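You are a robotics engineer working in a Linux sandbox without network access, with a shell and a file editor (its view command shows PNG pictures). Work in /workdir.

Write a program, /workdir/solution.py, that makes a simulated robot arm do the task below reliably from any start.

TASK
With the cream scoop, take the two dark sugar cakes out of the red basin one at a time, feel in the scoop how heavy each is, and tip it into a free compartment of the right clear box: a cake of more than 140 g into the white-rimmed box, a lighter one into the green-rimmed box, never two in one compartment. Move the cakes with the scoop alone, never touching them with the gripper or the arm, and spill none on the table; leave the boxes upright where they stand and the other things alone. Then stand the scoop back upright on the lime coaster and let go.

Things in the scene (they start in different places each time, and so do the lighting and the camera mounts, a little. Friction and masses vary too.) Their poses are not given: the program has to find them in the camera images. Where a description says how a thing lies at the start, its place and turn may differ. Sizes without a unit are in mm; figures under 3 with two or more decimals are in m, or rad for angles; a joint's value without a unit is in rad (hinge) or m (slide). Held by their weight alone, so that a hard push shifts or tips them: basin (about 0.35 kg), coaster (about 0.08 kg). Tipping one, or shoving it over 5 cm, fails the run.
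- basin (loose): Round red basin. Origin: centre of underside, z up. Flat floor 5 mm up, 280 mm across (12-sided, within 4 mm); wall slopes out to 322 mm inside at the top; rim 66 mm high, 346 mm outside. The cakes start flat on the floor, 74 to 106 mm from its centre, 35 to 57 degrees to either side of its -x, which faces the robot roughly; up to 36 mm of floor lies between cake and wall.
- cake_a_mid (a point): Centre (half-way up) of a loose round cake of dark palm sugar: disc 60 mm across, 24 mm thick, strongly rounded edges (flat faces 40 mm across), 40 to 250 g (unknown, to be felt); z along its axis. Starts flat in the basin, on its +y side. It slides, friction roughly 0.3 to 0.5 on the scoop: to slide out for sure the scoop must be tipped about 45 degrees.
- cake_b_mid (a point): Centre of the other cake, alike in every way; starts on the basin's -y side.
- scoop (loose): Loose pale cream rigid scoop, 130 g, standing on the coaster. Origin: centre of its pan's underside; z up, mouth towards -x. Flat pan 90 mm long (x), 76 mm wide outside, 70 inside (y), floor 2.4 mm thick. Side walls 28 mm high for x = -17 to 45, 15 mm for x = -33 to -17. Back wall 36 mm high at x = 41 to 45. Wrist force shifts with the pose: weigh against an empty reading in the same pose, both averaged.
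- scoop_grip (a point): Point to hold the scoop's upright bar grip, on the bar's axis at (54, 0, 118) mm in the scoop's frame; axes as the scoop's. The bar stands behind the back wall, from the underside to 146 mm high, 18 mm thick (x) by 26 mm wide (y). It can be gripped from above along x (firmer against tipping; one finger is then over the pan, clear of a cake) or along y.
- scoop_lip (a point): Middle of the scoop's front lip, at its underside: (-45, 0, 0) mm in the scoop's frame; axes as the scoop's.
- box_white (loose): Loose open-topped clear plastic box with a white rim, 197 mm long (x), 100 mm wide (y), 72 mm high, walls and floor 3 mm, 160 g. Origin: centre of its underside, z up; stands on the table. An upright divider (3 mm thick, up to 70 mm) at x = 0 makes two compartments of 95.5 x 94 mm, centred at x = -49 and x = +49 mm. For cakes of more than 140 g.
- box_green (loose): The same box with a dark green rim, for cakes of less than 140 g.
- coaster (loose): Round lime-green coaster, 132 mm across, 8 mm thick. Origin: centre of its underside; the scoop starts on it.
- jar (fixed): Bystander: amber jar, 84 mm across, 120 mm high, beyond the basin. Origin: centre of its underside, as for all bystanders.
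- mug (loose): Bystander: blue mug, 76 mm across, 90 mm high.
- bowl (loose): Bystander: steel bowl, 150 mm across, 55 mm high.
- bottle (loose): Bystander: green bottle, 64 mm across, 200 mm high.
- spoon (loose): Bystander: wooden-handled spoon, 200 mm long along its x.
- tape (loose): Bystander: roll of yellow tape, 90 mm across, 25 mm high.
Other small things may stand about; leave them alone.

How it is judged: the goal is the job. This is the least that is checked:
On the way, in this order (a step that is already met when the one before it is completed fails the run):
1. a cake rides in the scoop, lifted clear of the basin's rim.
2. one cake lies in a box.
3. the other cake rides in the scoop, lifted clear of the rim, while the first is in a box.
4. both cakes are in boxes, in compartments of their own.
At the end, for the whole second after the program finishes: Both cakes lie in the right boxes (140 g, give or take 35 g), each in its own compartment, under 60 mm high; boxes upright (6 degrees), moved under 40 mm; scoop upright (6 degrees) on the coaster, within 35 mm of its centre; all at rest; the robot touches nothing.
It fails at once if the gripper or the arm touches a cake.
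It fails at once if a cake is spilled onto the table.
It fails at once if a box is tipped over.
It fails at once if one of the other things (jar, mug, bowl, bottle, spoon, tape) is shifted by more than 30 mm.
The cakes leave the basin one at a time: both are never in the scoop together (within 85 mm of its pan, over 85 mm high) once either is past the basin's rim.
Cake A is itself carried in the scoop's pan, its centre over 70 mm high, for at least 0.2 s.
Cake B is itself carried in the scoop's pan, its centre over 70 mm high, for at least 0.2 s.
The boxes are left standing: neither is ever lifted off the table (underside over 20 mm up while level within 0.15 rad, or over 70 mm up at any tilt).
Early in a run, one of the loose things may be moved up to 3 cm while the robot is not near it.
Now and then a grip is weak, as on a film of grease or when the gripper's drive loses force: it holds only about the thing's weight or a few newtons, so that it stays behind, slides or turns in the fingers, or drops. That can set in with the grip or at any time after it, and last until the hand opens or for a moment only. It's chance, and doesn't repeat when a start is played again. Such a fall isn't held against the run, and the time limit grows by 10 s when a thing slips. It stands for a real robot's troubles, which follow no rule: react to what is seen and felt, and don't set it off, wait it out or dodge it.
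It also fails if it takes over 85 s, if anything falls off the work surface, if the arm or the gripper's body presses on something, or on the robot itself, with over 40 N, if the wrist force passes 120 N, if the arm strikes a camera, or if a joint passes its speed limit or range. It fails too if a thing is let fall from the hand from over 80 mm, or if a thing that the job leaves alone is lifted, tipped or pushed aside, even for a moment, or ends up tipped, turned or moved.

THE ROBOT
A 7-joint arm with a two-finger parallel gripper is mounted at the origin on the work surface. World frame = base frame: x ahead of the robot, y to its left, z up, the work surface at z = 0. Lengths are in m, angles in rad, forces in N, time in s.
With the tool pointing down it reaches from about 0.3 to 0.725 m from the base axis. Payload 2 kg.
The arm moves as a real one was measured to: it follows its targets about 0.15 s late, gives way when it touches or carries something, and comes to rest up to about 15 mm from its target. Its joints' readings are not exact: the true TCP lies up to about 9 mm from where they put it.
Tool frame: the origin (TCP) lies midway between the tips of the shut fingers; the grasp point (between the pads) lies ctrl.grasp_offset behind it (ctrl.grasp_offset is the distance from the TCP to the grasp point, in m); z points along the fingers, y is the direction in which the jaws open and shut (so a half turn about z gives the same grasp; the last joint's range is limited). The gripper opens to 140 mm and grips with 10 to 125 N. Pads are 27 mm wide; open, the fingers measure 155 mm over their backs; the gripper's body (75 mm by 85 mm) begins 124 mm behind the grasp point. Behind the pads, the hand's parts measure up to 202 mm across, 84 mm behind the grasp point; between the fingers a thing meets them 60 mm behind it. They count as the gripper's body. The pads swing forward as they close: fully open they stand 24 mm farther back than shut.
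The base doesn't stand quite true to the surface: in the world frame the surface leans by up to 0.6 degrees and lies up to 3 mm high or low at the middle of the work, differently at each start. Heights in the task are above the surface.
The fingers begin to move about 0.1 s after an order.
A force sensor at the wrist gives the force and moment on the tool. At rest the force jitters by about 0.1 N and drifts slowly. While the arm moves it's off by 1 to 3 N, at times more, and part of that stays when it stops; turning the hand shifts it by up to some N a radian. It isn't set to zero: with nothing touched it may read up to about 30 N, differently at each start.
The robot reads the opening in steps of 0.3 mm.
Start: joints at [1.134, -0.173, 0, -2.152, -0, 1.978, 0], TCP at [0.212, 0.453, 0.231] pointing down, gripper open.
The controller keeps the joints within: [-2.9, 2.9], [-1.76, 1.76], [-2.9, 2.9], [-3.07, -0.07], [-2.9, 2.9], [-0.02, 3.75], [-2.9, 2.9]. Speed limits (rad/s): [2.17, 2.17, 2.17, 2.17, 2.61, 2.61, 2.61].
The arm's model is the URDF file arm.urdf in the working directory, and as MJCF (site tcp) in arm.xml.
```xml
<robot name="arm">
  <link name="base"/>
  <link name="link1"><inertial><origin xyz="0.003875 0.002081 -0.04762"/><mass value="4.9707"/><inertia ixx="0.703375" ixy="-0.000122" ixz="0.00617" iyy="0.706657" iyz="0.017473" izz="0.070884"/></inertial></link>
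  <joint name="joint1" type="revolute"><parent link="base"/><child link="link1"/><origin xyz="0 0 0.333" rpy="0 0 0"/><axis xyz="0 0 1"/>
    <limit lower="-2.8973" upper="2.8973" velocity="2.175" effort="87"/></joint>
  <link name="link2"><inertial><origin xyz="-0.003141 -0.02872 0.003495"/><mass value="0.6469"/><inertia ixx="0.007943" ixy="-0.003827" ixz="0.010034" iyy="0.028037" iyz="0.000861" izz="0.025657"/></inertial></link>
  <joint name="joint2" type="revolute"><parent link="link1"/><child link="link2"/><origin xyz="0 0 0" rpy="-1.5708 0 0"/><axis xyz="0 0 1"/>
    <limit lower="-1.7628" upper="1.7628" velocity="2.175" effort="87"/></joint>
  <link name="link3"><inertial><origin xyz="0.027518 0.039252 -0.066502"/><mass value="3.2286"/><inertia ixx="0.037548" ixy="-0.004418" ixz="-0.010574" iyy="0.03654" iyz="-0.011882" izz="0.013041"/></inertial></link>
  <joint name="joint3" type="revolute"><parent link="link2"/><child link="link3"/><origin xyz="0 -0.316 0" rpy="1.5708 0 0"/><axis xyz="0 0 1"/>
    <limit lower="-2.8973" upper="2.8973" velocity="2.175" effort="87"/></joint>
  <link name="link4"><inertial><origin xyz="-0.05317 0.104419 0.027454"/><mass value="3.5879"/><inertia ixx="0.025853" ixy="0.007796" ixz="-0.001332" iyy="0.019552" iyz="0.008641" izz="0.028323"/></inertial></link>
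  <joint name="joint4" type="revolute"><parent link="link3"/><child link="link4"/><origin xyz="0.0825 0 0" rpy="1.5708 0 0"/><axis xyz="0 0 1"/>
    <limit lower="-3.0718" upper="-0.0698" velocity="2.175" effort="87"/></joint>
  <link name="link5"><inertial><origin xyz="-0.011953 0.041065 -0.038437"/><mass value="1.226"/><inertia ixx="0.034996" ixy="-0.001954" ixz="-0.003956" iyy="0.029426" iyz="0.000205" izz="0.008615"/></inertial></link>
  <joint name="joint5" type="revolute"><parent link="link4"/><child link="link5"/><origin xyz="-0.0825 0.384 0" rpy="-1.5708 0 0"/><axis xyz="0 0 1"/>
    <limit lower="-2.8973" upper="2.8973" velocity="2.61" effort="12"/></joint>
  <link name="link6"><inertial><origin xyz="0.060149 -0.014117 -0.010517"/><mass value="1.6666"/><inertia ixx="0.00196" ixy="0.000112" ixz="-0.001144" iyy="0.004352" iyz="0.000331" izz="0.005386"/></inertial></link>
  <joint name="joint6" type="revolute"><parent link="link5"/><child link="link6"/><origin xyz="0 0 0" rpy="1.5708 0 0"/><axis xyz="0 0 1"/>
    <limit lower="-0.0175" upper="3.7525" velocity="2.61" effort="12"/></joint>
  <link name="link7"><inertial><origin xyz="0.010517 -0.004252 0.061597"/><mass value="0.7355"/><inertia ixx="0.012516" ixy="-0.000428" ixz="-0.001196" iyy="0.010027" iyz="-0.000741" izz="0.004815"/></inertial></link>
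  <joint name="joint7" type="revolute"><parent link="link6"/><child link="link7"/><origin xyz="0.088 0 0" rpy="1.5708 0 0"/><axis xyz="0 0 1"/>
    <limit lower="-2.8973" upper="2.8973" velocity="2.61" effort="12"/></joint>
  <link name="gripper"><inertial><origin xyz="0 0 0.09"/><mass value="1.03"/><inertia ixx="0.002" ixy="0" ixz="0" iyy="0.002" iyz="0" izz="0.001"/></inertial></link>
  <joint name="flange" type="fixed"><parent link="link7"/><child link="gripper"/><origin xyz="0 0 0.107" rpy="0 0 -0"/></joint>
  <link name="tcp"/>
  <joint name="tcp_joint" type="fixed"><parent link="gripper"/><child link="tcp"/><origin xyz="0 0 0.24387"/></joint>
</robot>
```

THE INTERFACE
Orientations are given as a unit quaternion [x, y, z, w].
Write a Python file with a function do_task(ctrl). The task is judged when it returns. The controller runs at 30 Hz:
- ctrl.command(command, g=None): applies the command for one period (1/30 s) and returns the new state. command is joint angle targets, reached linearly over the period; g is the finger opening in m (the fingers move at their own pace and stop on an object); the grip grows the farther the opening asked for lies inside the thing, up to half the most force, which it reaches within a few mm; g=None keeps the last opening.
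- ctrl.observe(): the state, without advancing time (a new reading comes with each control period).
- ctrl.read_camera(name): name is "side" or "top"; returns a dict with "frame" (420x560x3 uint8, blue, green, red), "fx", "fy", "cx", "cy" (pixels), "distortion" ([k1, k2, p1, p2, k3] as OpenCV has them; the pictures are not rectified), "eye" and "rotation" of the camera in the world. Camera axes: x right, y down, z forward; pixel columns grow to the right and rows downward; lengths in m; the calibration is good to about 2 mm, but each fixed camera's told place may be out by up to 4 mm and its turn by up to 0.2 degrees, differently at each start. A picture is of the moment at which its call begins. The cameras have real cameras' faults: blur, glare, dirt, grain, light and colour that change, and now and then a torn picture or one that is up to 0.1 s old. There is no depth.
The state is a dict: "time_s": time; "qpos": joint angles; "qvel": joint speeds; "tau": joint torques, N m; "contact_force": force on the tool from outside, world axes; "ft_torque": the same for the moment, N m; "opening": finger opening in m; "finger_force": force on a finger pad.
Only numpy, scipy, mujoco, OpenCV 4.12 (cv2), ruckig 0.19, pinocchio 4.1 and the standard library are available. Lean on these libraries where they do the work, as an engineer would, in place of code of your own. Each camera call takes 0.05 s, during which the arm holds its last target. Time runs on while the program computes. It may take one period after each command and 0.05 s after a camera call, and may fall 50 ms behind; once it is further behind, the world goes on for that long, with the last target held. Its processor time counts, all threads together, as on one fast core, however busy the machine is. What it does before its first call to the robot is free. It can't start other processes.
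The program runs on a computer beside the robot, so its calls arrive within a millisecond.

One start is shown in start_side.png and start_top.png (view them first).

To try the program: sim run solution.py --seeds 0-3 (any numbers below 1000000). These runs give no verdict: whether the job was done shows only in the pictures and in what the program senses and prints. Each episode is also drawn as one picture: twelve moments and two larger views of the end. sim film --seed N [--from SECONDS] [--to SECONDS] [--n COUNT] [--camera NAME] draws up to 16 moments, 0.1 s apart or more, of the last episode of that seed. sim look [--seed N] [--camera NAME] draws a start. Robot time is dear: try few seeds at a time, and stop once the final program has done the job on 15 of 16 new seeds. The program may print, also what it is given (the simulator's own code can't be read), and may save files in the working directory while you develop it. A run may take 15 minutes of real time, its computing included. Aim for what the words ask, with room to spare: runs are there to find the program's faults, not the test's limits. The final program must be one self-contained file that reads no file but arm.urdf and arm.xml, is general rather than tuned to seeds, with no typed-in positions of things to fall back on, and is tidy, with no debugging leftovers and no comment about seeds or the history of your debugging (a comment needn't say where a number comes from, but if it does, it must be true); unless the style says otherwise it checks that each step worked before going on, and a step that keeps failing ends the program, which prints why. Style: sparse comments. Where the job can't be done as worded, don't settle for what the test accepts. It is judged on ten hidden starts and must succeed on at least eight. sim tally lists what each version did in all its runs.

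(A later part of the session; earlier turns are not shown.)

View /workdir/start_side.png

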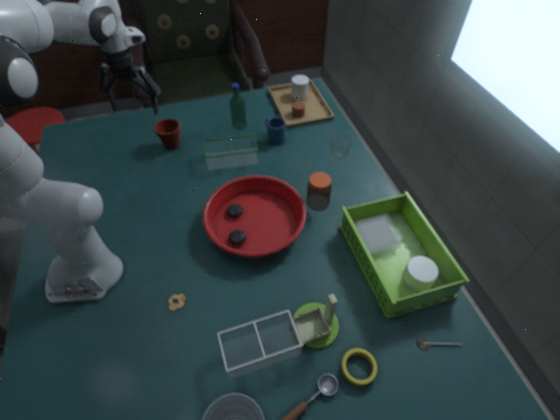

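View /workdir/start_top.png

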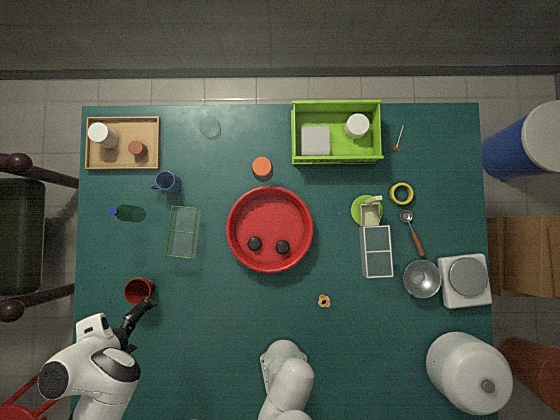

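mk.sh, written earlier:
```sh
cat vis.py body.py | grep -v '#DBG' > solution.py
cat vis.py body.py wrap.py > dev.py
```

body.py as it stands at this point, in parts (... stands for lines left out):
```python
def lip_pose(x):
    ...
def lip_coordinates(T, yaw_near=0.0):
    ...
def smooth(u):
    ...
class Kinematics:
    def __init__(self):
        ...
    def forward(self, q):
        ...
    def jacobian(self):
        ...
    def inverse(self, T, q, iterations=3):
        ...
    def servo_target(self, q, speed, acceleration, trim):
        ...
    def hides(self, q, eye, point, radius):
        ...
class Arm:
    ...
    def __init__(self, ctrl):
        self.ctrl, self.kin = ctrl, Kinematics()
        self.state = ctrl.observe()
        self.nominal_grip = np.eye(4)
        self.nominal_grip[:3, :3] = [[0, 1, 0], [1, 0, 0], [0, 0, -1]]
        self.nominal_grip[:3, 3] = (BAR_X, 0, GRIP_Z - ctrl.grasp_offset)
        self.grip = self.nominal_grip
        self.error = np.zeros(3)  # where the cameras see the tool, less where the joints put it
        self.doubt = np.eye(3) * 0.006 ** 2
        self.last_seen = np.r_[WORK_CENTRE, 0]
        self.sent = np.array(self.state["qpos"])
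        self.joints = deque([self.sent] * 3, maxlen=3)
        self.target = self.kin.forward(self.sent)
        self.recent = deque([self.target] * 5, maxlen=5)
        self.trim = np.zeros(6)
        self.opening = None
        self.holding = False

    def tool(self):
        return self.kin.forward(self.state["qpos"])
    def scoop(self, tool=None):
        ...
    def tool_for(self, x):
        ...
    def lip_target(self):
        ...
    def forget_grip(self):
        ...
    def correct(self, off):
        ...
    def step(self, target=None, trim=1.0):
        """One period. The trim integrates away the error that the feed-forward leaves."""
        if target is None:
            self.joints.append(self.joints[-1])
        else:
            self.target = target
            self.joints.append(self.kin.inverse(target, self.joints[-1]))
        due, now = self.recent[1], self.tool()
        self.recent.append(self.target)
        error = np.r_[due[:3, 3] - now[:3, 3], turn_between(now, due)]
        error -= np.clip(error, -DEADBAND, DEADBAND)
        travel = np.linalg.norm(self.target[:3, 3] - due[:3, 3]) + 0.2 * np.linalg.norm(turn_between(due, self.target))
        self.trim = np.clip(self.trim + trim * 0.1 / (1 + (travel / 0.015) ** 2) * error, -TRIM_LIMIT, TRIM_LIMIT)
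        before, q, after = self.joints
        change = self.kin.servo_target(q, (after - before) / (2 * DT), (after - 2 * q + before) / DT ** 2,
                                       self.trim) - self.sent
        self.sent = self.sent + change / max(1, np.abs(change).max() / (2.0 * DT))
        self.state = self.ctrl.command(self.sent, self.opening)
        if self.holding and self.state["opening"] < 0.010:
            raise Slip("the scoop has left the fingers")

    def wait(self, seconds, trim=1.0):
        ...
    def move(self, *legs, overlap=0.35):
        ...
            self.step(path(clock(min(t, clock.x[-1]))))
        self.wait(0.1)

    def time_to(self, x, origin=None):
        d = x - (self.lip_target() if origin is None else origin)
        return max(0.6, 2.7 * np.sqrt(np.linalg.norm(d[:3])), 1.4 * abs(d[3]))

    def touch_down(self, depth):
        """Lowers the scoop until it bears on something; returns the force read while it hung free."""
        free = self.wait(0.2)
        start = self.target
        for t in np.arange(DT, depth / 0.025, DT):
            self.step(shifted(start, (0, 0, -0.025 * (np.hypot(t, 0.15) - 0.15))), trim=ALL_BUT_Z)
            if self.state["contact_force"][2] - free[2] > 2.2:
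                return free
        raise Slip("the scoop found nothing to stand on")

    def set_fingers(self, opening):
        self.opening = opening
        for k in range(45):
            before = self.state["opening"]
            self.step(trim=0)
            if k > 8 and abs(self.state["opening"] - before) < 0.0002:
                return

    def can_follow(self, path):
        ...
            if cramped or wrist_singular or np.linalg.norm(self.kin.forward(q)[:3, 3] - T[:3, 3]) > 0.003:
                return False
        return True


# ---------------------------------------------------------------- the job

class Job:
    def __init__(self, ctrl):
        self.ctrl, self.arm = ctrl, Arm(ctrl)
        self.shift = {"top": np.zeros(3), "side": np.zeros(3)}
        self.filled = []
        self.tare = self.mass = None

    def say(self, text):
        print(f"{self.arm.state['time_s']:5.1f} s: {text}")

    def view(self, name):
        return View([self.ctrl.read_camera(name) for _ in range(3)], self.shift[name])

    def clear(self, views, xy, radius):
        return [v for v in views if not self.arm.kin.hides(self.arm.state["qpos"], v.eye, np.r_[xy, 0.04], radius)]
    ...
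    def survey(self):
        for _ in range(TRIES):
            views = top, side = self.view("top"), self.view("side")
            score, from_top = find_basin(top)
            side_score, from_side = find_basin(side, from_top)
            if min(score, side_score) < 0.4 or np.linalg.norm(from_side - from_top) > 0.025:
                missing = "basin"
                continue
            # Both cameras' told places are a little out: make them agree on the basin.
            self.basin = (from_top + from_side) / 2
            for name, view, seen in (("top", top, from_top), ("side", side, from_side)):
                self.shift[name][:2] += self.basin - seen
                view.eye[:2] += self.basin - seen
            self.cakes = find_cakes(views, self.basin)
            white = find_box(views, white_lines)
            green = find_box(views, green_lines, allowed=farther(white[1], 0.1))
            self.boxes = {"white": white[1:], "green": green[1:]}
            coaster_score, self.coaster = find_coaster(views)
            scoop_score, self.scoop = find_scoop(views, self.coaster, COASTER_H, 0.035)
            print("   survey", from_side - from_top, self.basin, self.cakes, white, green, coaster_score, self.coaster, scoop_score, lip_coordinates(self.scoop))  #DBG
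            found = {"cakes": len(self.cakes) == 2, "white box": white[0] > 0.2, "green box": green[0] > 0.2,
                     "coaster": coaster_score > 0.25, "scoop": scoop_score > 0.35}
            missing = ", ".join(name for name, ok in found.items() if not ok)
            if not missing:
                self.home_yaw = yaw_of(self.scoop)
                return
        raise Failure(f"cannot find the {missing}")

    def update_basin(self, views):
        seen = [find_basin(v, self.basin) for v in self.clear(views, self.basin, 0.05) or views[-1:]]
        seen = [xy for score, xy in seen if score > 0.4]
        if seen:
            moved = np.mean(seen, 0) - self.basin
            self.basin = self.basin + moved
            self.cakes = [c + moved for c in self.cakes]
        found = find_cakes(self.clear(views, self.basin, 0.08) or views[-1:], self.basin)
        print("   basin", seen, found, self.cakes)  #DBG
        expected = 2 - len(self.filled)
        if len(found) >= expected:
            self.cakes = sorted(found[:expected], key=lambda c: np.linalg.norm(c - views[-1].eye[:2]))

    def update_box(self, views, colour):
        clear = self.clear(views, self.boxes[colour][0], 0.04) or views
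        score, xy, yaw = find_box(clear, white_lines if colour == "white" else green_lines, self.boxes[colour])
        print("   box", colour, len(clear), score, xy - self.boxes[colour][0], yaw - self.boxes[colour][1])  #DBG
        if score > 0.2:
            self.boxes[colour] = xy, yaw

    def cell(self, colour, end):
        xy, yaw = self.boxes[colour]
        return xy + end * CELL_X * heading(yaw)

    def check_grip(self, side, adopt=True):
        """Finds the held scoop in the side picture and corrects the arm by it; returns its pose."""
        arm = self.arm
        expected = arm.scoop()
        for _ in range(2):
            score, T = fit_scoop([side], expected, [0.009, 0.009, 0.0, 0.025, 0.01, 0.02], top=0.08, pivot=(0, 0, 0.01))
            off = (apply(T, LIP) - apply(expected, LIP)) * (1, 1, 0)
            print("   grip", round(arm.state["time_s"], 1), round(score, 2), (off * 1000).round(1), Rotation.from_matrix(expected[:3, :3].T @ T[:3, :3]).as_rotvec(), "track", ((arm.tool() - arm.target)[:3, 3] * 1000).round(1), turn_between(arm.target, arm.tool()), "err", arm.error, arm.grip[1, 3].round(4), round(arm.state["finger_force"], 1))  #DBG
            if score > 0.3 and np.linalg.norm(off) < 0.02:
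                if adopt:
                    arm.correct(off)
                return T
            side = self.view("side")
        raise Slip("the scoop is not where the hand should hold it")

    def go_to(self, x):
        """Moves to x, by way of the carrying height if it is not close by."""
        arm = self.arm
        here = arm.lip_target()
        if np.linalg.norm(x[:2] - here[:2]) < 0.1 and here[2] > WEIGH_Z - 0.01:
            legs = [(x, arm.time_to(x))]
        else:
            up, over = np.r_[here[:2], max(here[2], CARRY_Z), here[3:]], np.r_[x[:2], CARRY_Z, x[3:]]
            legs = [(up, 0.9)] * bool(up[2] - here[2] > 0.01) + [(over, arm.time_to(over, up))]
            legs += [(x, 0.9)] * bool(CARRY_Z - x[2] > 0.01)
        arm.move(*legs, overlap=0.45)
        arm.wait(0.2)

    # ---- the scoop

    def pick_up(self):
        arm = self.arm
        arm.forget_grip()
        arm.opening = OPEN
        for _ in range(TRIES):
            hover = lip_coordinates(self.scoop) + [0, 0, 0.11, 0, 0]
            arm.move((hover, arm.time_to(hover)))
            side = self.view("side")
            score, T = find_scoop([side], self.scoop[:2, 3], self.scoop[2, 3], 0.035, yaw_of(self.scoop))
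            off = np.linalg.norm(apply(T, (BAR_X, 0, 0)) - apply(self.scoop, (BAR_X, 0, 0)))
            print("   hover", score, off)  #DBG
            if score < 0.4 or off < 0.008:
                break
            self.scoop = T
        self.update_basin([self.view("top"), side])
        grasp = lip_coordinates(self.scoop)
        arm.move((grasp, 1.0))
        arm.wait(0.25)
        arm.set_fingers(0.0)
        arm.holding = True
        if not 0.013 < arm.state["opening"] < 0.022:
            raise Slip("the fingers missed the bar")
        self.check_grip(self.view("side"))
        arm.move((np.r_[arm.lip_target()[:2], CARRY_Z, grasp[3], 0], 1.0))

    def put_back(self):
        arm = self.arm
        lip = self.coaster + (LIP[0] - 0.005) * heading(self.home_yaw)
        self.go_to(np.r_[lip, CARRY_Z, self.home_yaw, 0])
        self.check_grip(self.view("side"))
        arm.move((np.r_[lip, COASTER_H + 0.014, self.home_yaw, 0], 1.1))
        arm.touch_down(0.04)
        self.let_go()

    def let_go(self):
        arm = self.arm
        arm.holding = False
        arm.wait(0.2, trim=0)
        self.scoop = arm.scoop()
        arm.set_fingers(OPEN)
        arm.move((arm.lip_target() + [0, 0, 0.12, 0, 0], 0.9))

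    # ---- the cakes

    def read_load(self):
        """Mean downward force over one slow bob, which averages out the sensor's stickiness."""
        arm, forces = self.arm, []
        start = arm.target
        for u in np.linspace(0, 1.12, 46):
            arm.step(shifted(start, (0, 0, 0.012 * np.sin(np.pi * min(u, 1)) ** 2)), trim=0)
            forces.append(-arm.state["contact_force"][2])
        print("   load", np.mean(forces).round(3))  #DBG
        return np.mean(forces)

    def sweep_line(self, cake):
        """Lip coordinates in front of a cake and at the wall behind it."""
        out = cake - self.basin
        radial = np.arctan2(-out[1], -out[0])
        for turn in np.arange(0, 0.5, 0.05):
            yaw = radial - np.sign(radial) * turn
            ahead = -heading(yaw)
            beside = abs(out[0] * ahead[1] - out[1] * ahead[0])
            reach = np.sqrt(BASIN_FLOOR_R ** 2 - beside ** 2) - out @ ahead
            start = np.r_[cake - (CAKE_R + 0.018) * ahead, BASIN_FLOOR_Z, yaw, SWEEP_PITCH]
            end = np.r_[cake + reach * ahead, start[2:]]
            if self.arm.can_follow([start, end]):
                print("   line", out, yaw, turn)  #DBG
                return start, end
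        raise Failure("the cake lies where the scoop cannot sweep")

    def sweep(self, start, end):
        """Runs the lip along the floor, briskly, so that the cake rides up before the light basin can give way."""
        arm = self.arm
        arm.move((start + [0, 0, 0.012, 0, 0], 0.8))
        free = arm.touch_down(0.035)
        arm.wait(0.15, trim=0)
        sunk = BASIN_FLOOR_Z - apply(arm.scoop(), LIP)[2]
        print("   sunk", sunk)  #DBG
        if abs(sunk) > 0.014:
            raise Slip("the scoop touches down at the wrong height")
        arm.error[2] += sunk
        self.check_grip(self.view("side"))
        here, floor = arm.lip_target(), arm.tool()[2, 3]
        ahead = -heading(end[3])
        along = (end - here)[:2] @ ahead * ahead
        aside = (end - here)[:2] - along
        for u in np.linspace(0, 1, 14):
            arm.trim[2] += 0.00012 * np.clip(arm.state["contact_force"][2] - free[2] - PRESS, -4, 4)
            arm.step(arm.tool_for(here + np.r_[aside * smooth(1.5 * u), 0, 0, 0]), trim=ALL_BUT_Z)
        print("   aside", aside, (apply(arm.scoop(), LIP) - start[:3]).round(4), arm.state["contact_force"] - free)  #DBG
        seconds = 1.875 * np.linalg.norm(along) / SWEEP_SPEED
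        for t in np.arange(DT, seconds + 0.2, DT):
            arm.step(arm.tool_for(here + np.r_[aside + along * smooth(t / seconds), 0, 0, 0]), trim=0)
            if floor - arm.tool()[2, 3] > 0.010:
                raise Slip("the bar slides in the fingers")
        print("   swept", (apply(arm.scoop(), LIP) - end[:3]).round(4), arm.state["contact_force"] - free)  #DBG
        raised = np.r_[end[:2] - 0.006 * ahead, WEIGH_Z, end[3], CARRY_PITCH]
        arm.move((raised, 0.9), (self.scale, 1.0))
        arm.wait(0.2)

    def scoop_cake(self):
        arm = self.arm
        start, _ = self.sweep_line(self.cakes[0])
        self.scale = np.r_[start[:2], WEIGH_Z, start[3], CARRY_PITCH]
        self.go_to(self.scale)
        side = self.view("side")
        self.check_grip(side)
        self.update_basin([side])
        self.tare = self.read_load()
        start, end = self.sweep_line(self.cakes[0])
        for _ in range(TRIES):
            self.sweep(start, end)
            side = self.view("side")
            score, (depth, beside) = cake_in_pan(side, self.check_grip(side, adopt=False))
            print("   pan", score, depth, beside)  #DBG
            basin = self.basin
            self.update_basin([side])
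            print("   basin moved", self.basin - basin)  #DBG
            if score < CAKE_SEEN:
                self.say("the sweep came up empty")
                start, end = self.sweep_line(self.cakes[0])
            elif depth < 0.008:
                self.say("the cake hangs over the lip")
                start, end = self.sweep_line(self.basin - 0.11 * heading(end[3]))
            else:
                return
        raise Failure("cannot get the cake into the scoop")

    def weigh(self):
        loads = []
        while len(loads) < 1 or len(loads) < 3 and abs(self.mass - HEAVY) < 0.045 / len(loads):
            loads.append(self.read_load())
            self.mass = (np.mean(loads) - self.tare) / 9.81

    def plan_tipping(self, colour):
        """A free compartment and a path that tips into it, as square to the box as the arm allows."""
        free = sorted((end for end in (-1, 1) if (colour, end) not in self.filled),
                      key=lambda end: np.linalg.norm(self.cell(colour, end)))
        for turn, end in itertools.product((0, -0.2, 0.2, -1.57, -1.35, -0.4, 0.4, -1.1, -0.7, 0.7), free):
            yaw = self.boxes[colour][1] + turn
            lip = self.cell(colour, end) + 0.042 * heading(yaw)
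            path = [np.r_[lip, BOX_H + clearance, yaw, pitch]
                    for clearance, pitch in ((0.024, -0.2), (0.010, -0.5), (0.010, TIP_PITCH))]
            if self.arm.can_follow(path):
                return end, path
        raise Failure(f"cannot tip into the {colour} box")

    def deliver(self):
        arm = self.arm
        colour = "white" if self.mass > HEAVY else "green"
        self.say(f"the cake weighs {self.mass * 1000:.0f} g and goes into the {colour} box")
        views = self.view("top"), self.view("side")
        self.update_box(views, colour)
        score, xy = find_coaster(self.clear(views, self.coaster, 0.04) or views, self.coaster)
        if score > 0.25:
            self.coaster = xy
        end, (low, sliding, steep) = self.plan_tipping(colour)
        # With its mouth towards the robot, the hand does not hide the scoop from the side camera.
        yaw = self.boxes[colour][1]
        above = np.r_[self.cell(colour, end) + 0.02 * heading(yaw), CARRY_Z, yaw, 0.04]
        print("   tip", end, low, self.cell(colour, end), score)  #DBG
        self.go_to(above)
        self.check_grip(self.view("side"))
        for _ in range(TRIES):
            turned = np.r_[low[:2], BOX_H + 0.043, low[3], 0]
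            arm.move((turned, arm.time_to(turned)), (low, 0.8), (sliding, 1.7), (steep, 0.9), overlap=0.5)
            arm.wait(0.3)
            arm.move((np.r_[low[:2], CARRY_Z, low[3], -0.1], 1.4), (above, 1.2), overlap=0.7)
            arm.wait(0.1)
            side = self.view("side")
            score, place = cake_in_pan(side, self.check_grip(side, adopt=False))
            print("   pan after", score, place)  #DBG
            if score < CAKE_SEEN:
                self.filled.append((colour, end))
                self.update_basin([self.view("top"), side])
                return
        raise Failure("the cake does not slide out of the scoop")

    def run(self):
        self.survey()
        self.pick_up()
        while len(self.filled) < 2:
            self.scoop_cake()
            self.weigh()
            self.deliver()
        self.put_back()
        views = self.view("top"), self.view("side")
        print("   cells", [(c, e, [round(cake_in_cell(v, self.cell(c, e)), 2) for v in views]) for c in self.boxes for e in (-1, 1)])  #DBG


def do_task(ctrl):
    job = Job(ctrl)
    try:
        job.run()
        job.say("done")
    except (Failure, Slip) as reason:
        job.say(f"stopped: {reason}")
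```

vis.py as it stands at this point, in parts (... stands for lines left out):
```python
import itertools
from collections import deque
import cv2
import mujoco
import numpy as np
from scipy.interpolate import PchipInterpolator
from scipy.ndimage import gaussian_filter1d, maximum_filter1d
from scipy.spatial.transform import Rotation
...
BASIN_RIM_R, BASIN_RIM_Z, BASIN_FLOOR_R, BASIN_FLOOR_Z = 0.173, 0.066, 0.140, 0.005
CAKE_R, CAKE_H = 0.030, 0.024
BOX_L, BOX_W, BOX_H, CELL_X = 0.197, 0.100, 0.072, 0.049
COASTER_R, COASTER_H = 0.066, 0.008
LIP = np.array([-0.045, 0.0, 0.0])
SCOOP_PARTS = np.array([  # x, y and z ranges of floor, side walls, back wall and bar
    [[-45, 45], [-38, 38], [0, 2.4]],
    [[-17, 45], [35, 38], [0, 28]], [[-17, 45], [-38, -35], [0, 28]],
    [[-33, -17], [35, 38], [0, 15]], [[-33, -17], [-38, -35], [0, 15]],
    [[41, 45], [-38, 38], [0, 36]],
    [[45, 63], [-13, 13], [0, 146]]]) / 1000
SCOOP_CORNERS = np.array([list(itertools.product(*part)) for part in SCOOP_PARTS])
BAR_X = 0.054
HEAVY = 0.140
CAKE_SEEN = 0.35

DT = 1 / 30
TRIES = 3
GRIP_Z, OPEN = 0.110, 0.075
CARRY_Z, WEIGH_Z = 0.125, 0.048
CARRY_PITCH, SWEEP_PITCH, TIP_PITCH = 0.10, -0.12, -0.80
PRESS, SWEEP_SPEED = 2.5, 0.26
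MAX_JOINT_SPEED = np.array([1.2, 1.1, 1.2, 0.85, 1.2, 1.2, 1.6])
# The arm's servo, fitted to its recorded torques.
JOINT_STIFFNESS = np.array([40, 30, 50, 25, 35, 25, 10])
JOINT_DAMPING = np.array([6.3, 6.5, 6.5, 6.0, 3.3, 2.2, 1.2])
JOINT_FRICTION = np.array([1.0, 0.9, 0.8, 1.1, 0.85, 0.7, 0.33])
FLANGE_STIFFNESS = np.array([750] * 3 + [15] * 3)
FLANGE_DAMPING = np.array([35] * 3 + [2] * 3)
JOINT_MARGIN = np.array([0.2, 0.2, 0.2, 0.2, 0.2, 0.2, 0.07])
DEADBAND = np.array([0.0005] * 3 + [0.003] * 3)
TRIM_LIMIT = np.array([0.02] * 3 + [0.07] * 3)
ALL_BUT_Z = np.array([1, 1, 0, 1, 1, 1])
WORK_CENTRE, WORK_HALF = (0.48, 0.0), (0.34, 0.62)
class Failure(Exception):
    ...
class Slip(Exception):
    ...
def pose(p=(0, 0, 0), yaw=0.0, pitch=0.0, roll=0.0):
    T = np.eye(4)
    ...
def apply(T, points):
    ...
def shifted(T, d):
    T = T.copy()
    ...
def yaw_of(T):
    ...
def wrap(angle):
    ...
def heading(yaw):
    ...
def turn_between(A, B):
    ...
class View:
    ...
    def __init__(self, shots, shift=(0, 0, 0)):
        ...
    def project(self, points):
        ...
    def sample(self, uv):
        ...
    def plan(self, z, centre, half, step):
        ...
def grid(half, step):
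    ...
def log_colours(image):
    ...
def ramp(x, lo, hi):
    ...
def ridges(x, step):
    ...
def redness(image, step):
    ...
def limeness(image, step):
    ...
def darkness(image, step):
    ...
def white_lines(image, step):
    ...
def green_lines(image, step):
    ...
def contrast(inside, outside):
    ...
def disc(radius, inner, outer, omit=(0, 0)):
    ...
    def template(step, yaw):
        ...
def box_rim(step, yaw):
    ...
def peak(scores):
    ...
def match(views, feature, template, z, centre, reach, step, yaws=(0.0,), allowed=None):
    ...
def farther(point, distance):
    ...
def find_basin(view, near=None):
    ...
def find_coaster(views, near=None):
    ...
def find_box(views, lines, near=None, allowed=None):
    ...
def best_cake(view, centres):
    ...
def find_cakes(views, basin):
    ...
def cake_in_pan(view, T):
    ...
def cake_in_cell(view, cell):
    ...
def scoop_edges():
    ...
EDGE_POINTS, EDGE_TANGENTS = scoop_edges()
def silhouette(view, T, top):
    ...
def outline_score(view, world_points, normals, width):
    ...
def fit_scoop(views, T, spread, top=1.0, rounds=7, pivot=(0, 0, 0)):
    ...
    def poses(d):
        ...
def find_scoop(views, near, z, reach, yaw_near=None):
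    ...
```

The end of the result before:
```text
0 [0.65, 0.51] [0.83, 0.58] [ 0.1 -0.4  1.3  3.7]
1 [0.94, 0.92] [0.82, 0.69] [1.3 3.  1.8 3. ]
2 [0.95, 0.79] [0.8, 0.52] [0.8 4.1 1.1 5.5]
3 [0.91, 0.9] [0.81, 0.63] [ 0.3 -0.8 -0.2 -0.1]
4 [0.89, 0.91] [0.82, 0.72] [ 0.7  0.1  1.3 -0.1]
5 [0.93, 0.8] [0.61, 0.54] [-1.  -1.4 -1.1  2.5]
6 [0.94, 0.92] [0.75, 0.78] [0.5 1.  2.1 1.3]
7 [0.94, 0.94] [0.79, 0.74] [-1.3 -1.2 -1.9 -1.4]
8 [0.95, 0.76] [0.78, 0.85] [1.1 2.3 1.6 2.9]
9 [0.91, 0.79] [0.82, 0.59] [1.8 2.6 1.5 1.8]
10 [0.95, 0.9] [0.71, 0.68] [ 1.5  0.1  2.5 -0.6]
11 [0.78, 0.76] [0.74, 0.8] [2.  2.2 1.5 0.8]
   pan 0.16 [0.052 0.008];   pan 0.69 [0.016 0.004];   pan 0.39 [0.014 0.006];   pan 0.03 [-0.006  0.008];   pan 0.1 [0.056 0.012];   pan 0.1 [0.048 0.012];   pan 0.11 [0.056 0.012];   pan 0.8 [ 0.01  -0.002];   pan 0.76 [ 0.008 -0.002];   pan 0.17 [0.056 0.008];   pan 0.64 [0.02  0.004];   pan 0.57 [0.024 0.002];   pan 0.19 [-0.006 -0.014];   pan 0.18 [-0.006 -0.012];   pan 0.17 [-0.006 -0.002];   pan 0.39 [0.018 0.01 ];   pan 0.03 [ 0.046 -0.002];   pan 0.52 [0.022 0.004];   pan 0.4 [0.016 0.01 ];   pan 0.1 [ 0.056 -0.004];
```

```bash
cd /workdir; python - <<'E'
s=open('body.py').read()
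s=s.replace('''        if self.holding and self.state["opening"] < 0.010:
            raise Slip("the scoop has left the fingers")
''','''        self.weak_periods = self.weak_periods + 1 if self.state["finger_force"] < FIRM_GRIP else 0
        if self.holding and self.state["opening"] < 0.010:
            self.holding = False
            self.brake()
            raise Slip("the scoop has left the fingers")

    def brake(self):
        q, speed = self.joints[-1], self.joints[-1] - self.joints[-2]
        for share in np.linspace(1, 0, 8):
            q = q + share * speed
            self.step(self.kin.forward(q), trim=0)

    def require_firm_grip(self):
        if self.weak_periods >= 3:
            raise Slip("the grip has lost its force")
''')
s=s.replace("        self.holding = False\n\n    def tool(","        self.holding = False\n        self.weak_periods = 0\n\n    def tool(")
a=s.index('    def touch_down'); b=s.index('    def set_fingers')
s=s[:a]+'''    def touch_down(self, depth, speed=0.025):
        """Lowers the scoop until it bears on something; returns the upward force read before, or None."""
        free = self.wait(0.2)[2]
        start, bearing = self.target, 0
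        for t in np.arange(DT, depth / speed + 0.15, DT):
            self.step(shifted(start, (0, 0, -speed * (np.hypot(t, 0.15) - 0.15))), trim=ALL_BUT_Z)
            bearing = bearing + 1 if self.state["contact_force"][2] - free > 2.0 else 0
            if bearing == 2:
                self.wait(0.15, trim=0)
                return free
        return None

'''+s[b:]
a=s.index('class Job:'); b=s.index('    def say(')
s=s[:a]+'''class Job:
    def __init__(self, ctrl):
        self.ctrl, self.arm = ctrl, Arm(ctrl)
        self.shift = {"top": np.zeros(3), "side": np.zeros(3)}
        self.filled = []  # the compartments that hold a cake
        self.tare = self.mass = None  # of the cake in hand
        self.aimed = None  # the box that a cake was last taken to, until it is seen there

'''+s[b:]
a=s.index('    def update_basin')
s=s[:a]+'''    def update_basin(self, views):
        clear = self.clear(views, self.basin, 0.05) or views[-1:]
        seen = [xy for score, xy in (find_basin(v, self.basin) for v in clear) if score > 0.4]
        print("   basin", seen)  #DBG
        if seen:
            self.basin = np.mean(seen, 0)

    def update_boxes(self, views):
        for colour, lines in (("white", white_lines), ("green", green_lines)):
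            clear = self.clear(views, self.boxes[colour][0], 0.04)
            score, xy, yaw = find_box(clear or views, lines, self.boxes[colour])
            print("   box", colour, len(clear), round(score, 2), xy - self.boxes[colour][0], yaw - self.boxes[colour][1])  #DBG
            if score > (0.2 if clear else 0.35):
                self.boxes[colour] = xy, yaw

    def update_coaster(self, views):
        score, xy = find_coaster(self.clear(views, self.coaster, 0.04) or views, self.coaster)
        print("   coaster", round(score, 2), xy - self.coaster)  #DBG
        if score > 0.3:
            self.coaster = xy

    def cell(self, colour, end):
        xy, yaw = self.boxes[colour]
        return xy + end * CELL_X * heading(yaw)

    def free_ends(self, colour):
        return sorted((end for end in (-1, 1) if (colour, end) not in self.filled),
                      key=lambda end: np.linalg.norm(self.cell(colour, end)))

    def confirm_delivery(self):
        """Looks for the cake in the box it was taken to, and notes its compartment."""
        colour = self.aimed
        for _ in range(TRIES):
            views = self.view("top"), self.view("side")
            seen = [(cake_in_cell(v, self.cell(colour, end)), end) for end in self.free_ends(colour)
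                    for v in self.clear(views, self.cell(colour, end), 0.03) or views[-1:]]
            print("   cells", np.round(seen, 2).tolist())  #DBG
            score, end = max(seen)
            if score > 0.13:
                self.filled.append((colour, end))
                self.tare = self.mass = self.aimed = None
                return True
        return False

    def check_grip(self, side, doubt=0.007, adopt=True):
        """Finds the held scoop in the side picture and corrects the arm by it; returns its pose."""
        arm = self.arm
        arm.require_firm_grip()
        expected = arm.scoop()
        for _ in range(2):
            score, T = fit_scoop([side], expected, [doubt, doubt, 0, 0.025, 0.01, 0.02], top=0.08, pivot=(0, 0, 0.01))
            off = (apply(T, LIP) - apply(expected, LIP)) * (1, 1, 0)
            roll = turn_between(expected, T) @ expected[:3, 0]
            print("   grip", round(arm.state["time_s"], 1), round(score, 2), (off * 1000).round(1), Rotation.from_matrix(expected[:3, :3].T @ T[:3, :3]).as_rotvec(), "track", ((arm.tool() - arm.target)[:3, 3] * 1000).round(1), "err", arm.error, arm.grip[1, 3].round(4), round(arm.state["finger_force"], 1))  #DBG
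            if score > 0.3 and np.linalg.norm(off) < (0.018 if adopt else 0.012) and abs(roll) < 0.07:
                if adopt:
                    arm.correct(off)
                return T
            side = self.view("side")
        raise Slip("the scoop is not where the hand should hold it")

    # ---- the scoop

    def go_to(self, x):
        """Moves to x, by way of the carrying height unless it is close by."""
        arm = self.arm
        here = arm.lip_target()
        if np.linalg.norm(x[:2] - here[:2]) < 0.15 and here[2] > WEIGH_Z - 0.01:
            legs = [(x, arm.time_to(x))]
        else:
            up, over = np.r_[here[:2], max(here[2], CARRY_Z), here[3:]], np.r_[x[:2], CARRY_Z, x[3:]]
            legs = [(up, 0.9)] * bool(up[2] - here[2] > 0.01) + [(over, arm.time_to(over, up))]
            legs += [(x, 0.9)] * bool(CARRY_Z - x[2] > 0.01)
        arm.move(*legs, overlap=0.45)
        arm.wait(0.15)

    def pick_up(self):
        arm = self.arm
        arm.forget_grip()
        arm.opening = OPEN
        for _ in range(TRIES):
            hover = lip_coordinates(self.scoop) + [0, 0, 0.1, 0, 0]
            if not arm.can_follow([hover]):
                raise Failure("the scoop stands where the hand cannot grip it")
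            arm.move((hover, arm.time_to(hover)))
            score, T = find_scoop([self.view("side")], self.scoop[:2, 3], self.scoop[2, 3], 0.035, yaw_of(self.scoop))
            off = np.linalg.norm(apply(T, (BAR_X, 0, 0)) - apply(self.scoop, (BAR_X, 0, 0)))
            print("   hover", score, off)  #DBG
            if score < 0.45 or off < 0.008:
                break
            self.scoop = T
        arm.move((lip_coordinates(self.scoop), 0.9))
        arm.wait(0.2)
        arm.set_fingers(0.0)
        arm.holding = True
        if not 0.013 < arm.state["opening"] < 0.022:
            raise Slip("the fingers missed the bar")
        views = self.view("top"), self.view("side")
        self.check_grip(views[1])
        self.update_basin(views)

    def set_down(self, surface):
        """Stands the scoop on what is below it and lets go."""
        arm = self.arm
        arm.touch_down(arm.lip_target()[2] - surface + 0.012, speed=0.035)
        arm.holding = False
        standing = arm.scoop()
        print("   set down", lip_coordinates(standing))  #DBG
        self.scoop = pose((*standing[:2, 3], surface), yaw_of(standing))
        arm.set_fingers(OPEN)
        arm.move((arm.lip_target() + [0, 0, 0.1, 0, 0], 0.8))

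    def coaster_spot(self, z):
        return np.r_[self.coaster + (LIP[0] - 0.005) * heading(self.home_yaw), z, self.home_yaw, 0]

    def put_back(self):
        self.go_to(self.coaster_spot(CARRY_Z))
        self.check_grip(self.view("side"))
        self.arm.move((self.coaster_spot(COASTER_H + 0.014), 1.0))
        self.set_down(COASTER_H)
        score, T = find_scoop([self.view("side")], self.scoop[:2, 3], COASTER_H, 0.021, yaw_of(self.scoop))
        print("   parked", score, T[:2, 3] - self.coaster)  #DBG
        if score < 0.38 or np.linalg.norm(T[:2, 3] - self.coaster) > 0.025:
            raise Slip("the scoop does not stand in the middle of the coaster")

    def recover(self):
        """Gets the scoop standing free again, and finds it."""
        arm = self.arm
        if arm.holding:
            try:
                self.park()
            except Slip as reason:
                self.say(reason)
        if arm.opening != OPEN:
            arm.set_fingers(OPEN)
            arm.move((arm.lip_target() + [0, 0, 0.1, 0, 0], 0.8))
        self.search_scoop()

    def park(self):
        """Sets the scoop down in the basin or on the coaster, whichever is nearer."""
        arm = self.arm
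        here = arm.lip_target()
        to_basin, to_coaster = (np.linalg.norm(arm.scoop()[:2, 3] - xy) for xy in (self.basin, self.coaster))
        in_basin = to_basin < max(to_coaster, BASIN_FLOOR_R)
        if here[2] < BASIN_RIM_Z:
            arm.move((np.r_[here[:2], here[2] + 0.004, here[3], 0], 0.5))
        else:
            # The scoop may hang lower than it did, so it crosses the rims higher.
            spot = np.r_[self.basin, 0.035, 0, 0] if in_basin else self.coaster_spot(0.035)
            over = np.r_[spot[:2], CARRY_Z + 0.02, spot[3:]]
            arm.move((np.r_[here[:2], over[2], here[3], 0], 0.6), (over, arm.time_to(over)), (spot, 1.1), overlap=0.4)
        self.set_down(BASIN_FLOOR_Z if in_basin else COASTER_H)

    def surface(self, xy):
        if np.linalg.norm(xy - self.coaster) < COASTER_R:
            return COASTER_H
        return BASIN_FLOOR_Z if np.linalg.norm(xy - self.basin) < BASIN_FLOOR_R else 0.0

    def search_scoop(self):
        arm = self.arm
        last = arm.scoop()
        near = last[:2, 3]
        score, T = find_scoop([self.view("side")], near, self.surface(near), 0.035, yaw_of(last))
        print("   search", score, lip_coordinates(T))  #DBG
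        if score < 0.45:
            raise Failure("cannot find the scoop standing upright")
        self.scoop = T

    # ---- the cakes

    def read_load(self):
        """Mean downward force over one slow bob, which averages out the sensor's stickiness."""
        arm, forces = self.arm, []
        start = arm.target
        for u in np.linspace(0, 1.12, 44):
            arm.step(shifted(start, (0, 0, 0.012 * np.sin(np.pi * min(u, 1)) ** 2)), trim=0)
            forces.append(-arm.state["contact_force"][2])
            arm.require_firm_grip()
        print("   load", np.mean(forces).round(3))  #DBG
        return np.mean(forces)

    def weigh(self):
        loads = [self.read_load()]
        while len(loads) < 3 and abs((np.mean(loads) - self.tare) / 9.81 - HEAVY) < 0.045 / len(loads):
            loads.append(self.read_load())
        return (np.mean(loads) - self.tare) / 9.81

    def sweep_line(self, cake):
        """Lip coordinates in front of a cake and at the wall behind it."""
        out = cake - self.basin
        radial = np.arctan2(-out[1], -out[0])
        for turn in np.arange(0, 0.6, 0.04):
            yaw = radial - np.sign(radial) * turn
            ahead = -heading(yaw)
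            beside = abs(out[0] * ahead[1] - out[1] * ahead[0])
            reach = np.sqrt((BASIN_FLOOR_R - 0.004) ** 2 - beside ** 2) - out @ ahead
            start = np.r_[cake - (CAKE_R + 0.014) * ahead, BASIN_FLOOR_Z, yaw, SWEEP_PITCH]
            end = np.r_[cake + reach * ahead, start[2:]]
            if self.arm.can_follow([start, end + [0, 0, 0, np.sign(yaw) * WAG, 0]]):
                print("   line", out, yaw, turn)  #DBG
                return start, end
        raise Failure("the cake lies where the scoop cannot sweep")

    def plough(self, goal, seconds, force, wags=0):
        """Slides the lip along the floor to goal, holding the wrist's upward force, and wags it in yaw."""
        arm = self.arm
        start = arm.lip_target()
        way = np.r_[goal[:2] - start[:2], 0, 0, 0]
        for u in np.linspace(0, 1, round(seconds / DT) + 1)[1:]:
            x = start + way * (u - 0.6 * np.sin(2 * np.pi * u) / (2 * np.pi))
            x[3] += WAG * np.sin(2 * np.pi * wags * u) * smooth(min(u, 1 - u) * seconds / 0.25)
            arm.trim[2] += 0.0001 * np.clip(arm.state["contact_force"][2] - force, -8, 8)
            arm.step(arm.tool_for(x), trim=0.3 * ALL_BUT_Z)
            arm.require_firm_grip()
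            if apply(arm.scoop(), LIP)[2] < BASIN_FLOOR_Z - 0.012:
                raise Slip("the bar slides up in the fingers")
        print("   plough", (apply(arm.scoop(), LIP) - goal[:3]).round(4), round(arm.state["contact_force"][2] - force, 1), arm.trim, arm.state["opening"], round(arm.state["finger_force"], 1))  #DBG

    def sweep(self, start, end):
        """Works the lip under the cake, with the basin's wall as a stop.

        The basin slides more easily than a heavy cake rides up. Pressing the lip down weights the basin, and
        wagging the lip makes the drags of its two corners cancel.
        """
        arm = self.arm
        arm.move((start + [0, 0, 0.011, 0, 0], arm.time_to(start)))
        free = arm.touch_down(0.03)
        sunk = BASIN_FLOOR_Z - apply(arm.scoop(), LIP)[2]
        print("   sunk", sunk)  #DBG
        if free is None or abs(sunk) > 0.013:
            raise Slip("the scoop touches down at the wrong height")
        arm.error[2] += sunk
        self.check_grip(self.view("side"), doubt=0.003)
        trim, basin = arm.trim[2], self.basin
        back = np.r_[heading(end[3]), 0, 0, 0]
        to_wall = (start - end) @ back - 0.056
        self.plough(start - max(to_wall, 0.004) * back, 0.6 + 10 * max(to_wall, 0), free + PRESS)
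        self.plough(end + 0.03 * back, 1.6, free + PRESS, wags=2.5)
        self.update_basin([self.view("side")])
        if np.linalg.norm(self.basin - basin) < 0.015:
            self.plough(end, 1.3, free + PRESS, wags=2)
        for ease in np.linspace(arm.trim[2], trim, 8):
            arm.trim[2] = ease
            arm.step(trim=0)
        raised = arm.lip_target() + 0.005 * back
        raised[2], raised[4] = WEIGH_Z, CARRY_PITCH
        arm.move((raised, 0.8), (self.scale, arm.time_to(self.scale, raised)))
        arm.wait(0.15)

    def look_in_basin(self, adopt):
        """From the weighing pose: how deep a cake lies in the pan, if one does, and where the others are."""
        side = self.view("side")
        scoop = self.check_grip(side, adopt=adopt)
        self.update_basin([side])
        pan = apply(scoop, (-0.02, 0, 0.0144))
        behind_pan = side.eye + (pan - side.eye) * (0.017 - side.eye[2]) / (pan[2] - side.eye[2])
        cakes = [c for c in find_cakes([side], self.basin) if np.linalg.norm(c - behind_pan[:2]) > 0.04]
        return cake_in_pan(side, scoop), sorted(cakes, key=lambda c: np.linalg.norm(c - side.eye[:2]))

    def load_cake(self):
        """Goes to the basin, and leaves off with a weighed cake in the pan."""
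        if self.tare is None or self.aimed:
            self.scale = np.r_[self.basin + (0.008, 0), WEIGH_Z, 0, CARRY_PITCH]
        self.go_to(self.scale)
        depth, cakes = self.look_in_basin(adopt=True)
        if depth is None and self.aimed and not self.confirm_delivery() and len(cakes) < 2 - len(self.filled):
            raise Failure("a cake is neither in the scoop, nor in the basin, nor in its box")
        if depth is None:
            self.mass = self.aimed = None
            if len(self.filled) == 2:
                return
            if self.tare is None:
                self.tare = self.read_load()
        for attempt in range(TRIES + 1):
            if depth is not None and depth > 0.007:
                break
            if attempt == TRIES or np.linalg.norm(self.basin - self.basin_start) > 0.06:
                raise Failure("cannot get the cake into the scoop")
            if depth is not None:
                self.say("the cake hangs over the lip")
                self.sweep(*self.sweep_line(self.basin + 0.11 * self.outward))
            elif cakes:
                self.outward = (cakes[0] - self.basin) / np.linalg.norm(cakes[0] - self.basin)
                self.sweep(*self.sweep_line(cakes[0]))
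            depth, cakes = self.look_in_basin(adopt=False)
            print("   basin moved", self.basin - self.basin_start)  #DBG
        if self.mass is None:
            self.mass = self.weigh()

    def plan_tipping(self, colour):
        """A free compartment and a path that tips into it, as square to the box as the arm allows."""
        for turn, end in itertools.product((0, -0.2, 0.2, -1.57, -1.35, -0.4, 0.4, -1.1, -0.7, 0.7),
                                           self.free_ends(colour)):
            yaw = self.boxes[colour][1] + turn
            lip = self.cell(colour, end) + 0.042 * heading(yaw)
            path = [np.r_[lip, BOX_H + clearance, yaw, pitch]
                    for clearance, pitch in ((0.043, 0), (0.024, -0.2), (0.010, -0.5), (0.010, TIP_PITCH))]
            if self.arm.can_follow(path):
                return end, path
        raise Failure(f"cannot tip into the {colour} box")

    def deliver(self):
        arm = self.arm
        colour = "white" if self.mass > HEAVY else "green"
        self.say(f"the cake weighs {self.mass * 1000:.0f} g and goes into the {colour} box")
        views = self.view("top"), self.view("side")
        self.update_boxes(views)
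        self.update_coaster(views)
        end, (level, low, sliding, steep) = self.plan_tipping(colour)
        # With its mouth towards the robot, the hand does not hide the scoop from the side camera.
        yaw = self.boxes[colour][1]
        above = np.r_[self.cell(colour, end) + 0.02 * heading(yaw), CARRY_Z, yaw, 0.04]
        print("   tip", end, low, self.cell(colour, end))  #DBG
        arm.require_firm_grip()
        self.aimed = colour
        self.go_to(above)
        self.check_grip(self.view("side"))
        for _ in range(TRIES):
            arm.move((level, arm.time_to(level)), (low, 0.8), (sliding, 1.7), (steep, 0.9), overlap=0.5)
            arm.wait(0.2)
            arm.move((np.r_[low[:2], CARRY_Z, low[3], -0.1], 1.3), (above, 1.1), overlap=0.8)
            side = self.view("side")
            if cake_in_pan(side, self.check_grip(side, adopt=False)) is None:
                return
        raise Failure("the cake does not slide out of the scoop")

    def work(self):
        """Carries on from wherever the job stands."""
        self.pick_up()
        while len(self.filled) < 2:
            self.load_cake()
            if len(self.filled) < 2:
                self.deliver()
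                if len(self.filled) == 1:
                    break
        self.put_back()
        if len(self.filled) < 2 and not self.confirm_delivery():
            raise Failure("cannot see the last cake in its box")

    def run(self):
        self.survey()
        for _ in range(TRIES + 1):
            try:
                return self.work()
            except Slip as reason:
                self.say(reason)
                self.recover()
        raise Failure("the scoop keeps slipping")


def do_task(ctrl):
    job = Job(ctrl)
    try:
        job.run()
        job.say("done")
    except Failure as reason:
        job.say(f"stopped: {reason}")
'''
s=s.replace("self.cakes = find_cakes(views, self.basin)","cakes = find_cakes(views[::-1], self.basin)").replace("self.cakes","cakes").replace("self.basin = (from_top + from_side) / 2","self.basin = self.basin_start = (from_top + from_side) / 2")
open('body.py','w').write(s)
s=open('vis.py').read()
s=s.replace("PRESS, SWEEP_SPEED = 2.5, 0.26","PRESS, WAG = 15.0, 0.11\nFIRM_GRIP = 45.0").replace("0.10, -0.12, -0.80","0.08, -0.10, -0.80").replace("CAKE_SEEN = 0.35","CAKE_SEEN = 0.3")
open('vis.py','w').write(s)
E
sh mk.sh; time sim run dev.py --seeds 1,3,4
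```

```text
seed 1: ran (66.28 s, 0.77 s of it while the program computed)
  peaks (forces smoothed over 0.04 s; joint_speed as a share of its limit): {'wrist_N': 16.74, 'joint_speed': 0.62}
  printed:
       cake 0.94 [ 0.545 -0.049]
       cake 0.92 [0.491 0.078]
       survey [-0.001 -0.011] [0.578 0.042] [array([ 0.545, -0.049]), array([0.491, 0.078])] (0.48931097984313965, array([ 0.398, -0.3  ]), -0.017453292519943295) (0.5188068747520447, array([0.465, 0.394]), -0.05235987755982988) 0.6932796835899353 [ 0.608 -0.289] 0.6462874837196901 [ 0.551 -0.287  0.009 -0.064 -0.   ]
       hover 0.599307959879575 0.000508505606338159
       grip 5.7 0.59 [-3.  -0.7  0. ] [0.008 0.001 0.006] track [-0.4  0.7  2.4] err [0. 0. 0.] 0.0 60.7
       basin [array([0.578, 0.042])]
       grip 8.8 0.71 [-2.3 -1.4  0. ] [ 0.017  0.002 -0.001] track [-2.2 -1.1  0.3] err [-0.003 -0.     0.   ] 0.0005 60.7
       basin [array([0.577, 0.042])]
       cake 0.8 [ 0.547 -0.045]
       cake 0.6 [0.493 0.081]
       pan 0.16 [0.054 0.012]
       load 3.639
       line [-0.03  -0.088] 0.9978015875093518 0.24
       sunk -0.0019285499422725064
       grip 12.9 0.66 [ 9.2  2.8 -0. ] [ 0.009 -0.002  0.002] track [ 0.  -0.7  3.5] err [-0.005 -0.002 -0.002] 0.0003 60.9
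       plough [ 0.011  0.003 -0.   ] -1.4 [-0.001 -0.001 -0.008  0.001 -0.004  0.001] 0.016902 61.5
       plough [ 0.007  0.004 -0.   ] -2.8 [-0.004 -0.002 -0.01   0.     0.005  0.001] 0.016902 61.3
       basin [array([0.577, 0.042])]
       plough [ 0.001  0.003 -0.001] 0.4 [-0.005 -0.003 -0.01  -0.001  0.009  0.001] 0.016902 61.5
       grip 19.5 0.58 [-3.  -0.9 -0. ] [ 0.004 -0.     0.011] track [-0.8 -1.5  0.2] err [-0.003  0.006 -0.002] 0.0084 60.8
       basin [array([0.58 , 0.033])]
       cake 0.59 [0.498 0.079]
       cake 0.83 [0.611 0.079]
       pan 0.78 [0.018 0.006]
       basin moved [ 0.003 -0.009]
       load 4.743
       load 4.578
     22.6 s: the cake weighs 104 g and goes into the green box
       box white 2 0.49 [0. 0.] 0.0
       box green 2 0.58 [0. 0.] 0.0
       coaster 0.86 [ 0.001 -0.   ]
       tip -1 [ 0.458  0.394  0.096 -0.052 -0.2  ] [0.416 0.397]
       grip 25.5 0.53 [-6.3  0.2  0. ] [0.015 0.    0.011] track [ 0.4 -1.4  0.6] err [-0.003  0.006 -0.002] 0.0084 60.8
       grip 31.0 0.67 [ 0.5 -0.1  0. ] [0.025 0.003 0.008] track [ 1.  -0.   0.9] err [-0.009  0.006 -0.002] 0.009 63.1
       pan 0.03 [-0.006  0.002]
       grip 33.5 0.71 [3.8 1.3 0. ] [0.015 0.001 0.004] track [-3.1  1.4  1.1] err [-0.009  0.006 -0.002] 0.009 63.1
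       basin [array([0.58 , 0.033])]
       cake 0.59 [0.498 0.078]
       cake 0.19 [0.655 0.086]
       pan 0.19 [0.054 0.012]
       cells [[0.53, -1.0], [0.27, -1.0], [0.01, 1.0], [0.03, 1.0]]
       load 3.621
       line [-0.082  0.046] -0.5106731599216726 0.0
       sunk 0.0009963298325655718
       grip 38.0 0.57 [-2.3  0.3 -0. ] [ 0.015 -0.     0.008] track [-1.5 -0.4  6.3] err [-0.006  0.008 -0.001] 0.009 63.5
       plough [ 0.011 -0.001 -0.001] -1.0 [-0.001  0.    -0.005 -0.005  0.     0.003] 0.016902 64.3
       plough [ 0.005 -0.002 -0.001] 2.4 [-0.004  0.    -0.008 -0.005  0.007  0.002] 0.016902 63.7
       basin [array([0.58 , 0.033])]
       plough [ 0.006 -0.    -0.   ] -1.6 [-0.005  0.    -0.006 -0.005  0.011  0.001] 0.016902 64.1
       grip 44.4 0.6 [ 2.5 -2.3 -0. ] [ 0.006 -0.001  0.009] track [-1.7  1.2 -1.3] err [-0.007  0.008 -0.001] 0.0097 62.9
       basin [array([0.576, 0.034])]
       cake 0.81 [0.618 0.068]
       cake 0.14 [0.66  0.108]
       pan 0.77 [0.02  0.004]
       basin moved [-0.001 -0.008]
       load 5.228
       load 5.176
       load 5.032
     48.9 s: the cake weighs 155 g and goes into the white box
       box white 2 0.5 [0. 0.] 0.0
       box green 2 0.6 [-0.003  0.   ] -0.0174532925199433
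       coaster 0.86 [-0.  0.]
       tip -1 [ 0.349 -0.341  0.096 -1.587 -0.2  ] [ 0.349 -0.299]
       grip 51.9 0.45 [ 9.8 -1.8  0. ] [0.016 0.004 0.009] track [-0.8  2.  -1.1] err [-0.007  0.008 -0.001] 0.0097 62.9
       grip 59.1 0.59 [-0.8  0.  -0. ] [ 0.008 -0.     0.011] track [ 1.6 -0.7 -0.3] err [ 0.002  0.007 -0.001] 0.0102 63.5
       pan 0.15 [0.056 0.008]
       grip 60.9 0.67 [-2.1  1.6  0. ] [0.012 0.001 0.001] track [-1.2 -1.8  1.1] err [ 0.002  0.007 -0.001] 0.0102 63.5
       set down [ 0.56  -0.287  0.01  -0.06   0.   ]
       parked 0.6202249550576306 [-0.004 -0.   ]
       cells [[0.55, -1.0], [0.07, 1.0]]
     64.5 s: done
    LOG 28032
seed 3: ran (34.58 s, 0.55 s of it while the program computed)
  peaks (forces smoothed over 0.04 s; joint_speed as a share of its limit): {'wrist_N': 16.29, 'joint_speed': 0.61}
  printed:
       cake 0.91 [ 0.489 -0.042]
       cake 0.91 [0.533 0.092]
       survey [ 0.001 -0.002] [0.576 0.006] [array([ 0.489, -0.042]), array([0.533, 0.092])] (0.6204906105995178, array([ 0.421, -0.331]), 0.05235987755982988) (0.5932047963142395, array([0.469, 0.384]), -0.03490658503988659) 0.5952040553092957 [ 0.584 -0.289] 0.5769552340098849 [ 0.523 -0.286  0.009  0.098 -0.   ]
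       hover 0.5209105695527392 0.0033912341228754797
       grip 5.4 0.55 [ 1.1  0.4 -0. ] [ 0.015 -0.001 -0.004] track [-0.9  1.   1.8] err [0. 0. 0.] 0.0 60.7
       basin [array([0.576, 0.006])]
       grip 8.4 0.64 [-2.9 -2.4  0. ] [0.015 0.001 0.001] track [-2.3 -1.1  0.4] err [0.001 0.    0.   ] -0.0001 60.7
       basin [array([0.577, 0.006])]
       cake 0.8 [ 0.489 -0.042]
       cake 0.57 [0.532 0.093]
       pan 0.11 [0.056 0.014]
       load 1.218
       line [-0.088 -0.048] 0.5008609851418101 0.0
       sunk -0.0008398552196552892
       grip 12.3 0.51 [ 3.2 -0.6  0. ] [ 0.012  0.    -0.004] track [-1.5 -0.5  5.7] err [-0.002 -0.002 -0.001] 0.0002 61.1
       plough [ 0.01   0.    -0.001] -1.1 [ 0.    -0.001 -0.006  0.001 -0.004  0.001] 0.016902 61.9
       plough [ 0.004  0.001 -0.001] -1.8 [-0.002 -0.001 -0.007  0.001  0.001  0.001] 0.016902 61.6
       basin [array([0.576, 0.006])]
       plough [ 0.004  0.003 -0.002] 2.7 [-0.003 -0.001 -0.009  0.001  0.003  0.   ] 0.016902 61.4
       grip 18.6 0.56 [ 0.4  2.4 -0. ] [ 0.004 -0.002  0.007] track [-0.9 -0.5 -0.3] err [-0.     0.001 -0.001] 0.0033 60.8
       basin [array([0.574, 0.004])]
       cake 0.59 [0.531 0.093]
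       cake 0.69 [0.614 0.041]
       pan 0.67 [0.02 0.  ]
       basin moved [-0.003 -0.002]
       load 1.872
     20.3 s: the cake weighs 67 g and goes into the green box
       box white 2 0.47 [0. 0.] -0.0174532925199433
       box green 2 0.59 [0. 0.] 0.0
       coaster 0.73 [0.001 0.   ]
       tip -1 [ 0.462  0.385  0.096 -0.035 -0.2  ] [0.42  0.386]
       grip 23.1 0.44 [-2. -2.  0.] [0.009 0.001 0.001] track [ 0.3 -1.7  0.7] err [-0.     0.001 -0.001] 0.0033 60.8
       grip 28.6 0.58 [-2.2 -2.3  0. ] [0.008 0.002 0.004] track [ 1.  -0.   0.8] err [-0.002 -0.001 -0.001] 0.0037 62.7
       pan 0.09 [ 0.054 -0.002]
       grip 31.2 0.68 [0.6 3.4 0. ] [ 0.01   0.001 -0.001] track [-2.7  1.5  1.1] err [-0.002 -0.001 -0.001] 0.0037 62.7
       basin [array([0.574, 0.004])]
       cake 0.59 [0.531 0.093]
       cake 0.4 [ 0.636 -0.022]
       pan 0.09 [0.056 0.012]
       cells [[0.49, -1.0], [0.27, -1.0], [0.02, 1.0], [0.05, 1.0]]
       load 1.091
     33.1 s: stopped: the cake lies where the scoop cannot sweep
    LOG 68064
seed 4: ran (2.05 s, 0.45 s of it while the program computed)
  peaks (forces smoothed over 0.04 s; joint_speed as a share of its limit): {'wrist_N': 0.04, 'joint_speed': 0.0}
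  printed:
       cake 0.89 [ 0.457 -0.061]
       cake 0.91 [0.443 0.077]
       survey [-0.    -0.003] [0.523 0.009] [array([ 0.457, -0.061]), array([0.443, 0.077])] (0.5686489343643188, array([0.415, 0.36 ]), 0.05235987755982988) (0.7034716010093689, array([ 0.391, -0.294]), -0.03490658503988659) 0.5255666971206665 [ 0.564 -0.278] 0.6418798456661002 [ 0.502 -0.287  0.008  0.173 -0.   ]
      0.0 s: stopped: the scoop stands where the hand cannot grip it
    LOG 65824
seed 1 drawn, picture: /workdir/pics/film_25_1.png
seed 3 drawn, picture: /workdir/pics/film_25_3.png
3 run

real	2m9.031s
user	0m0.056s
sys	0m0.005s
```

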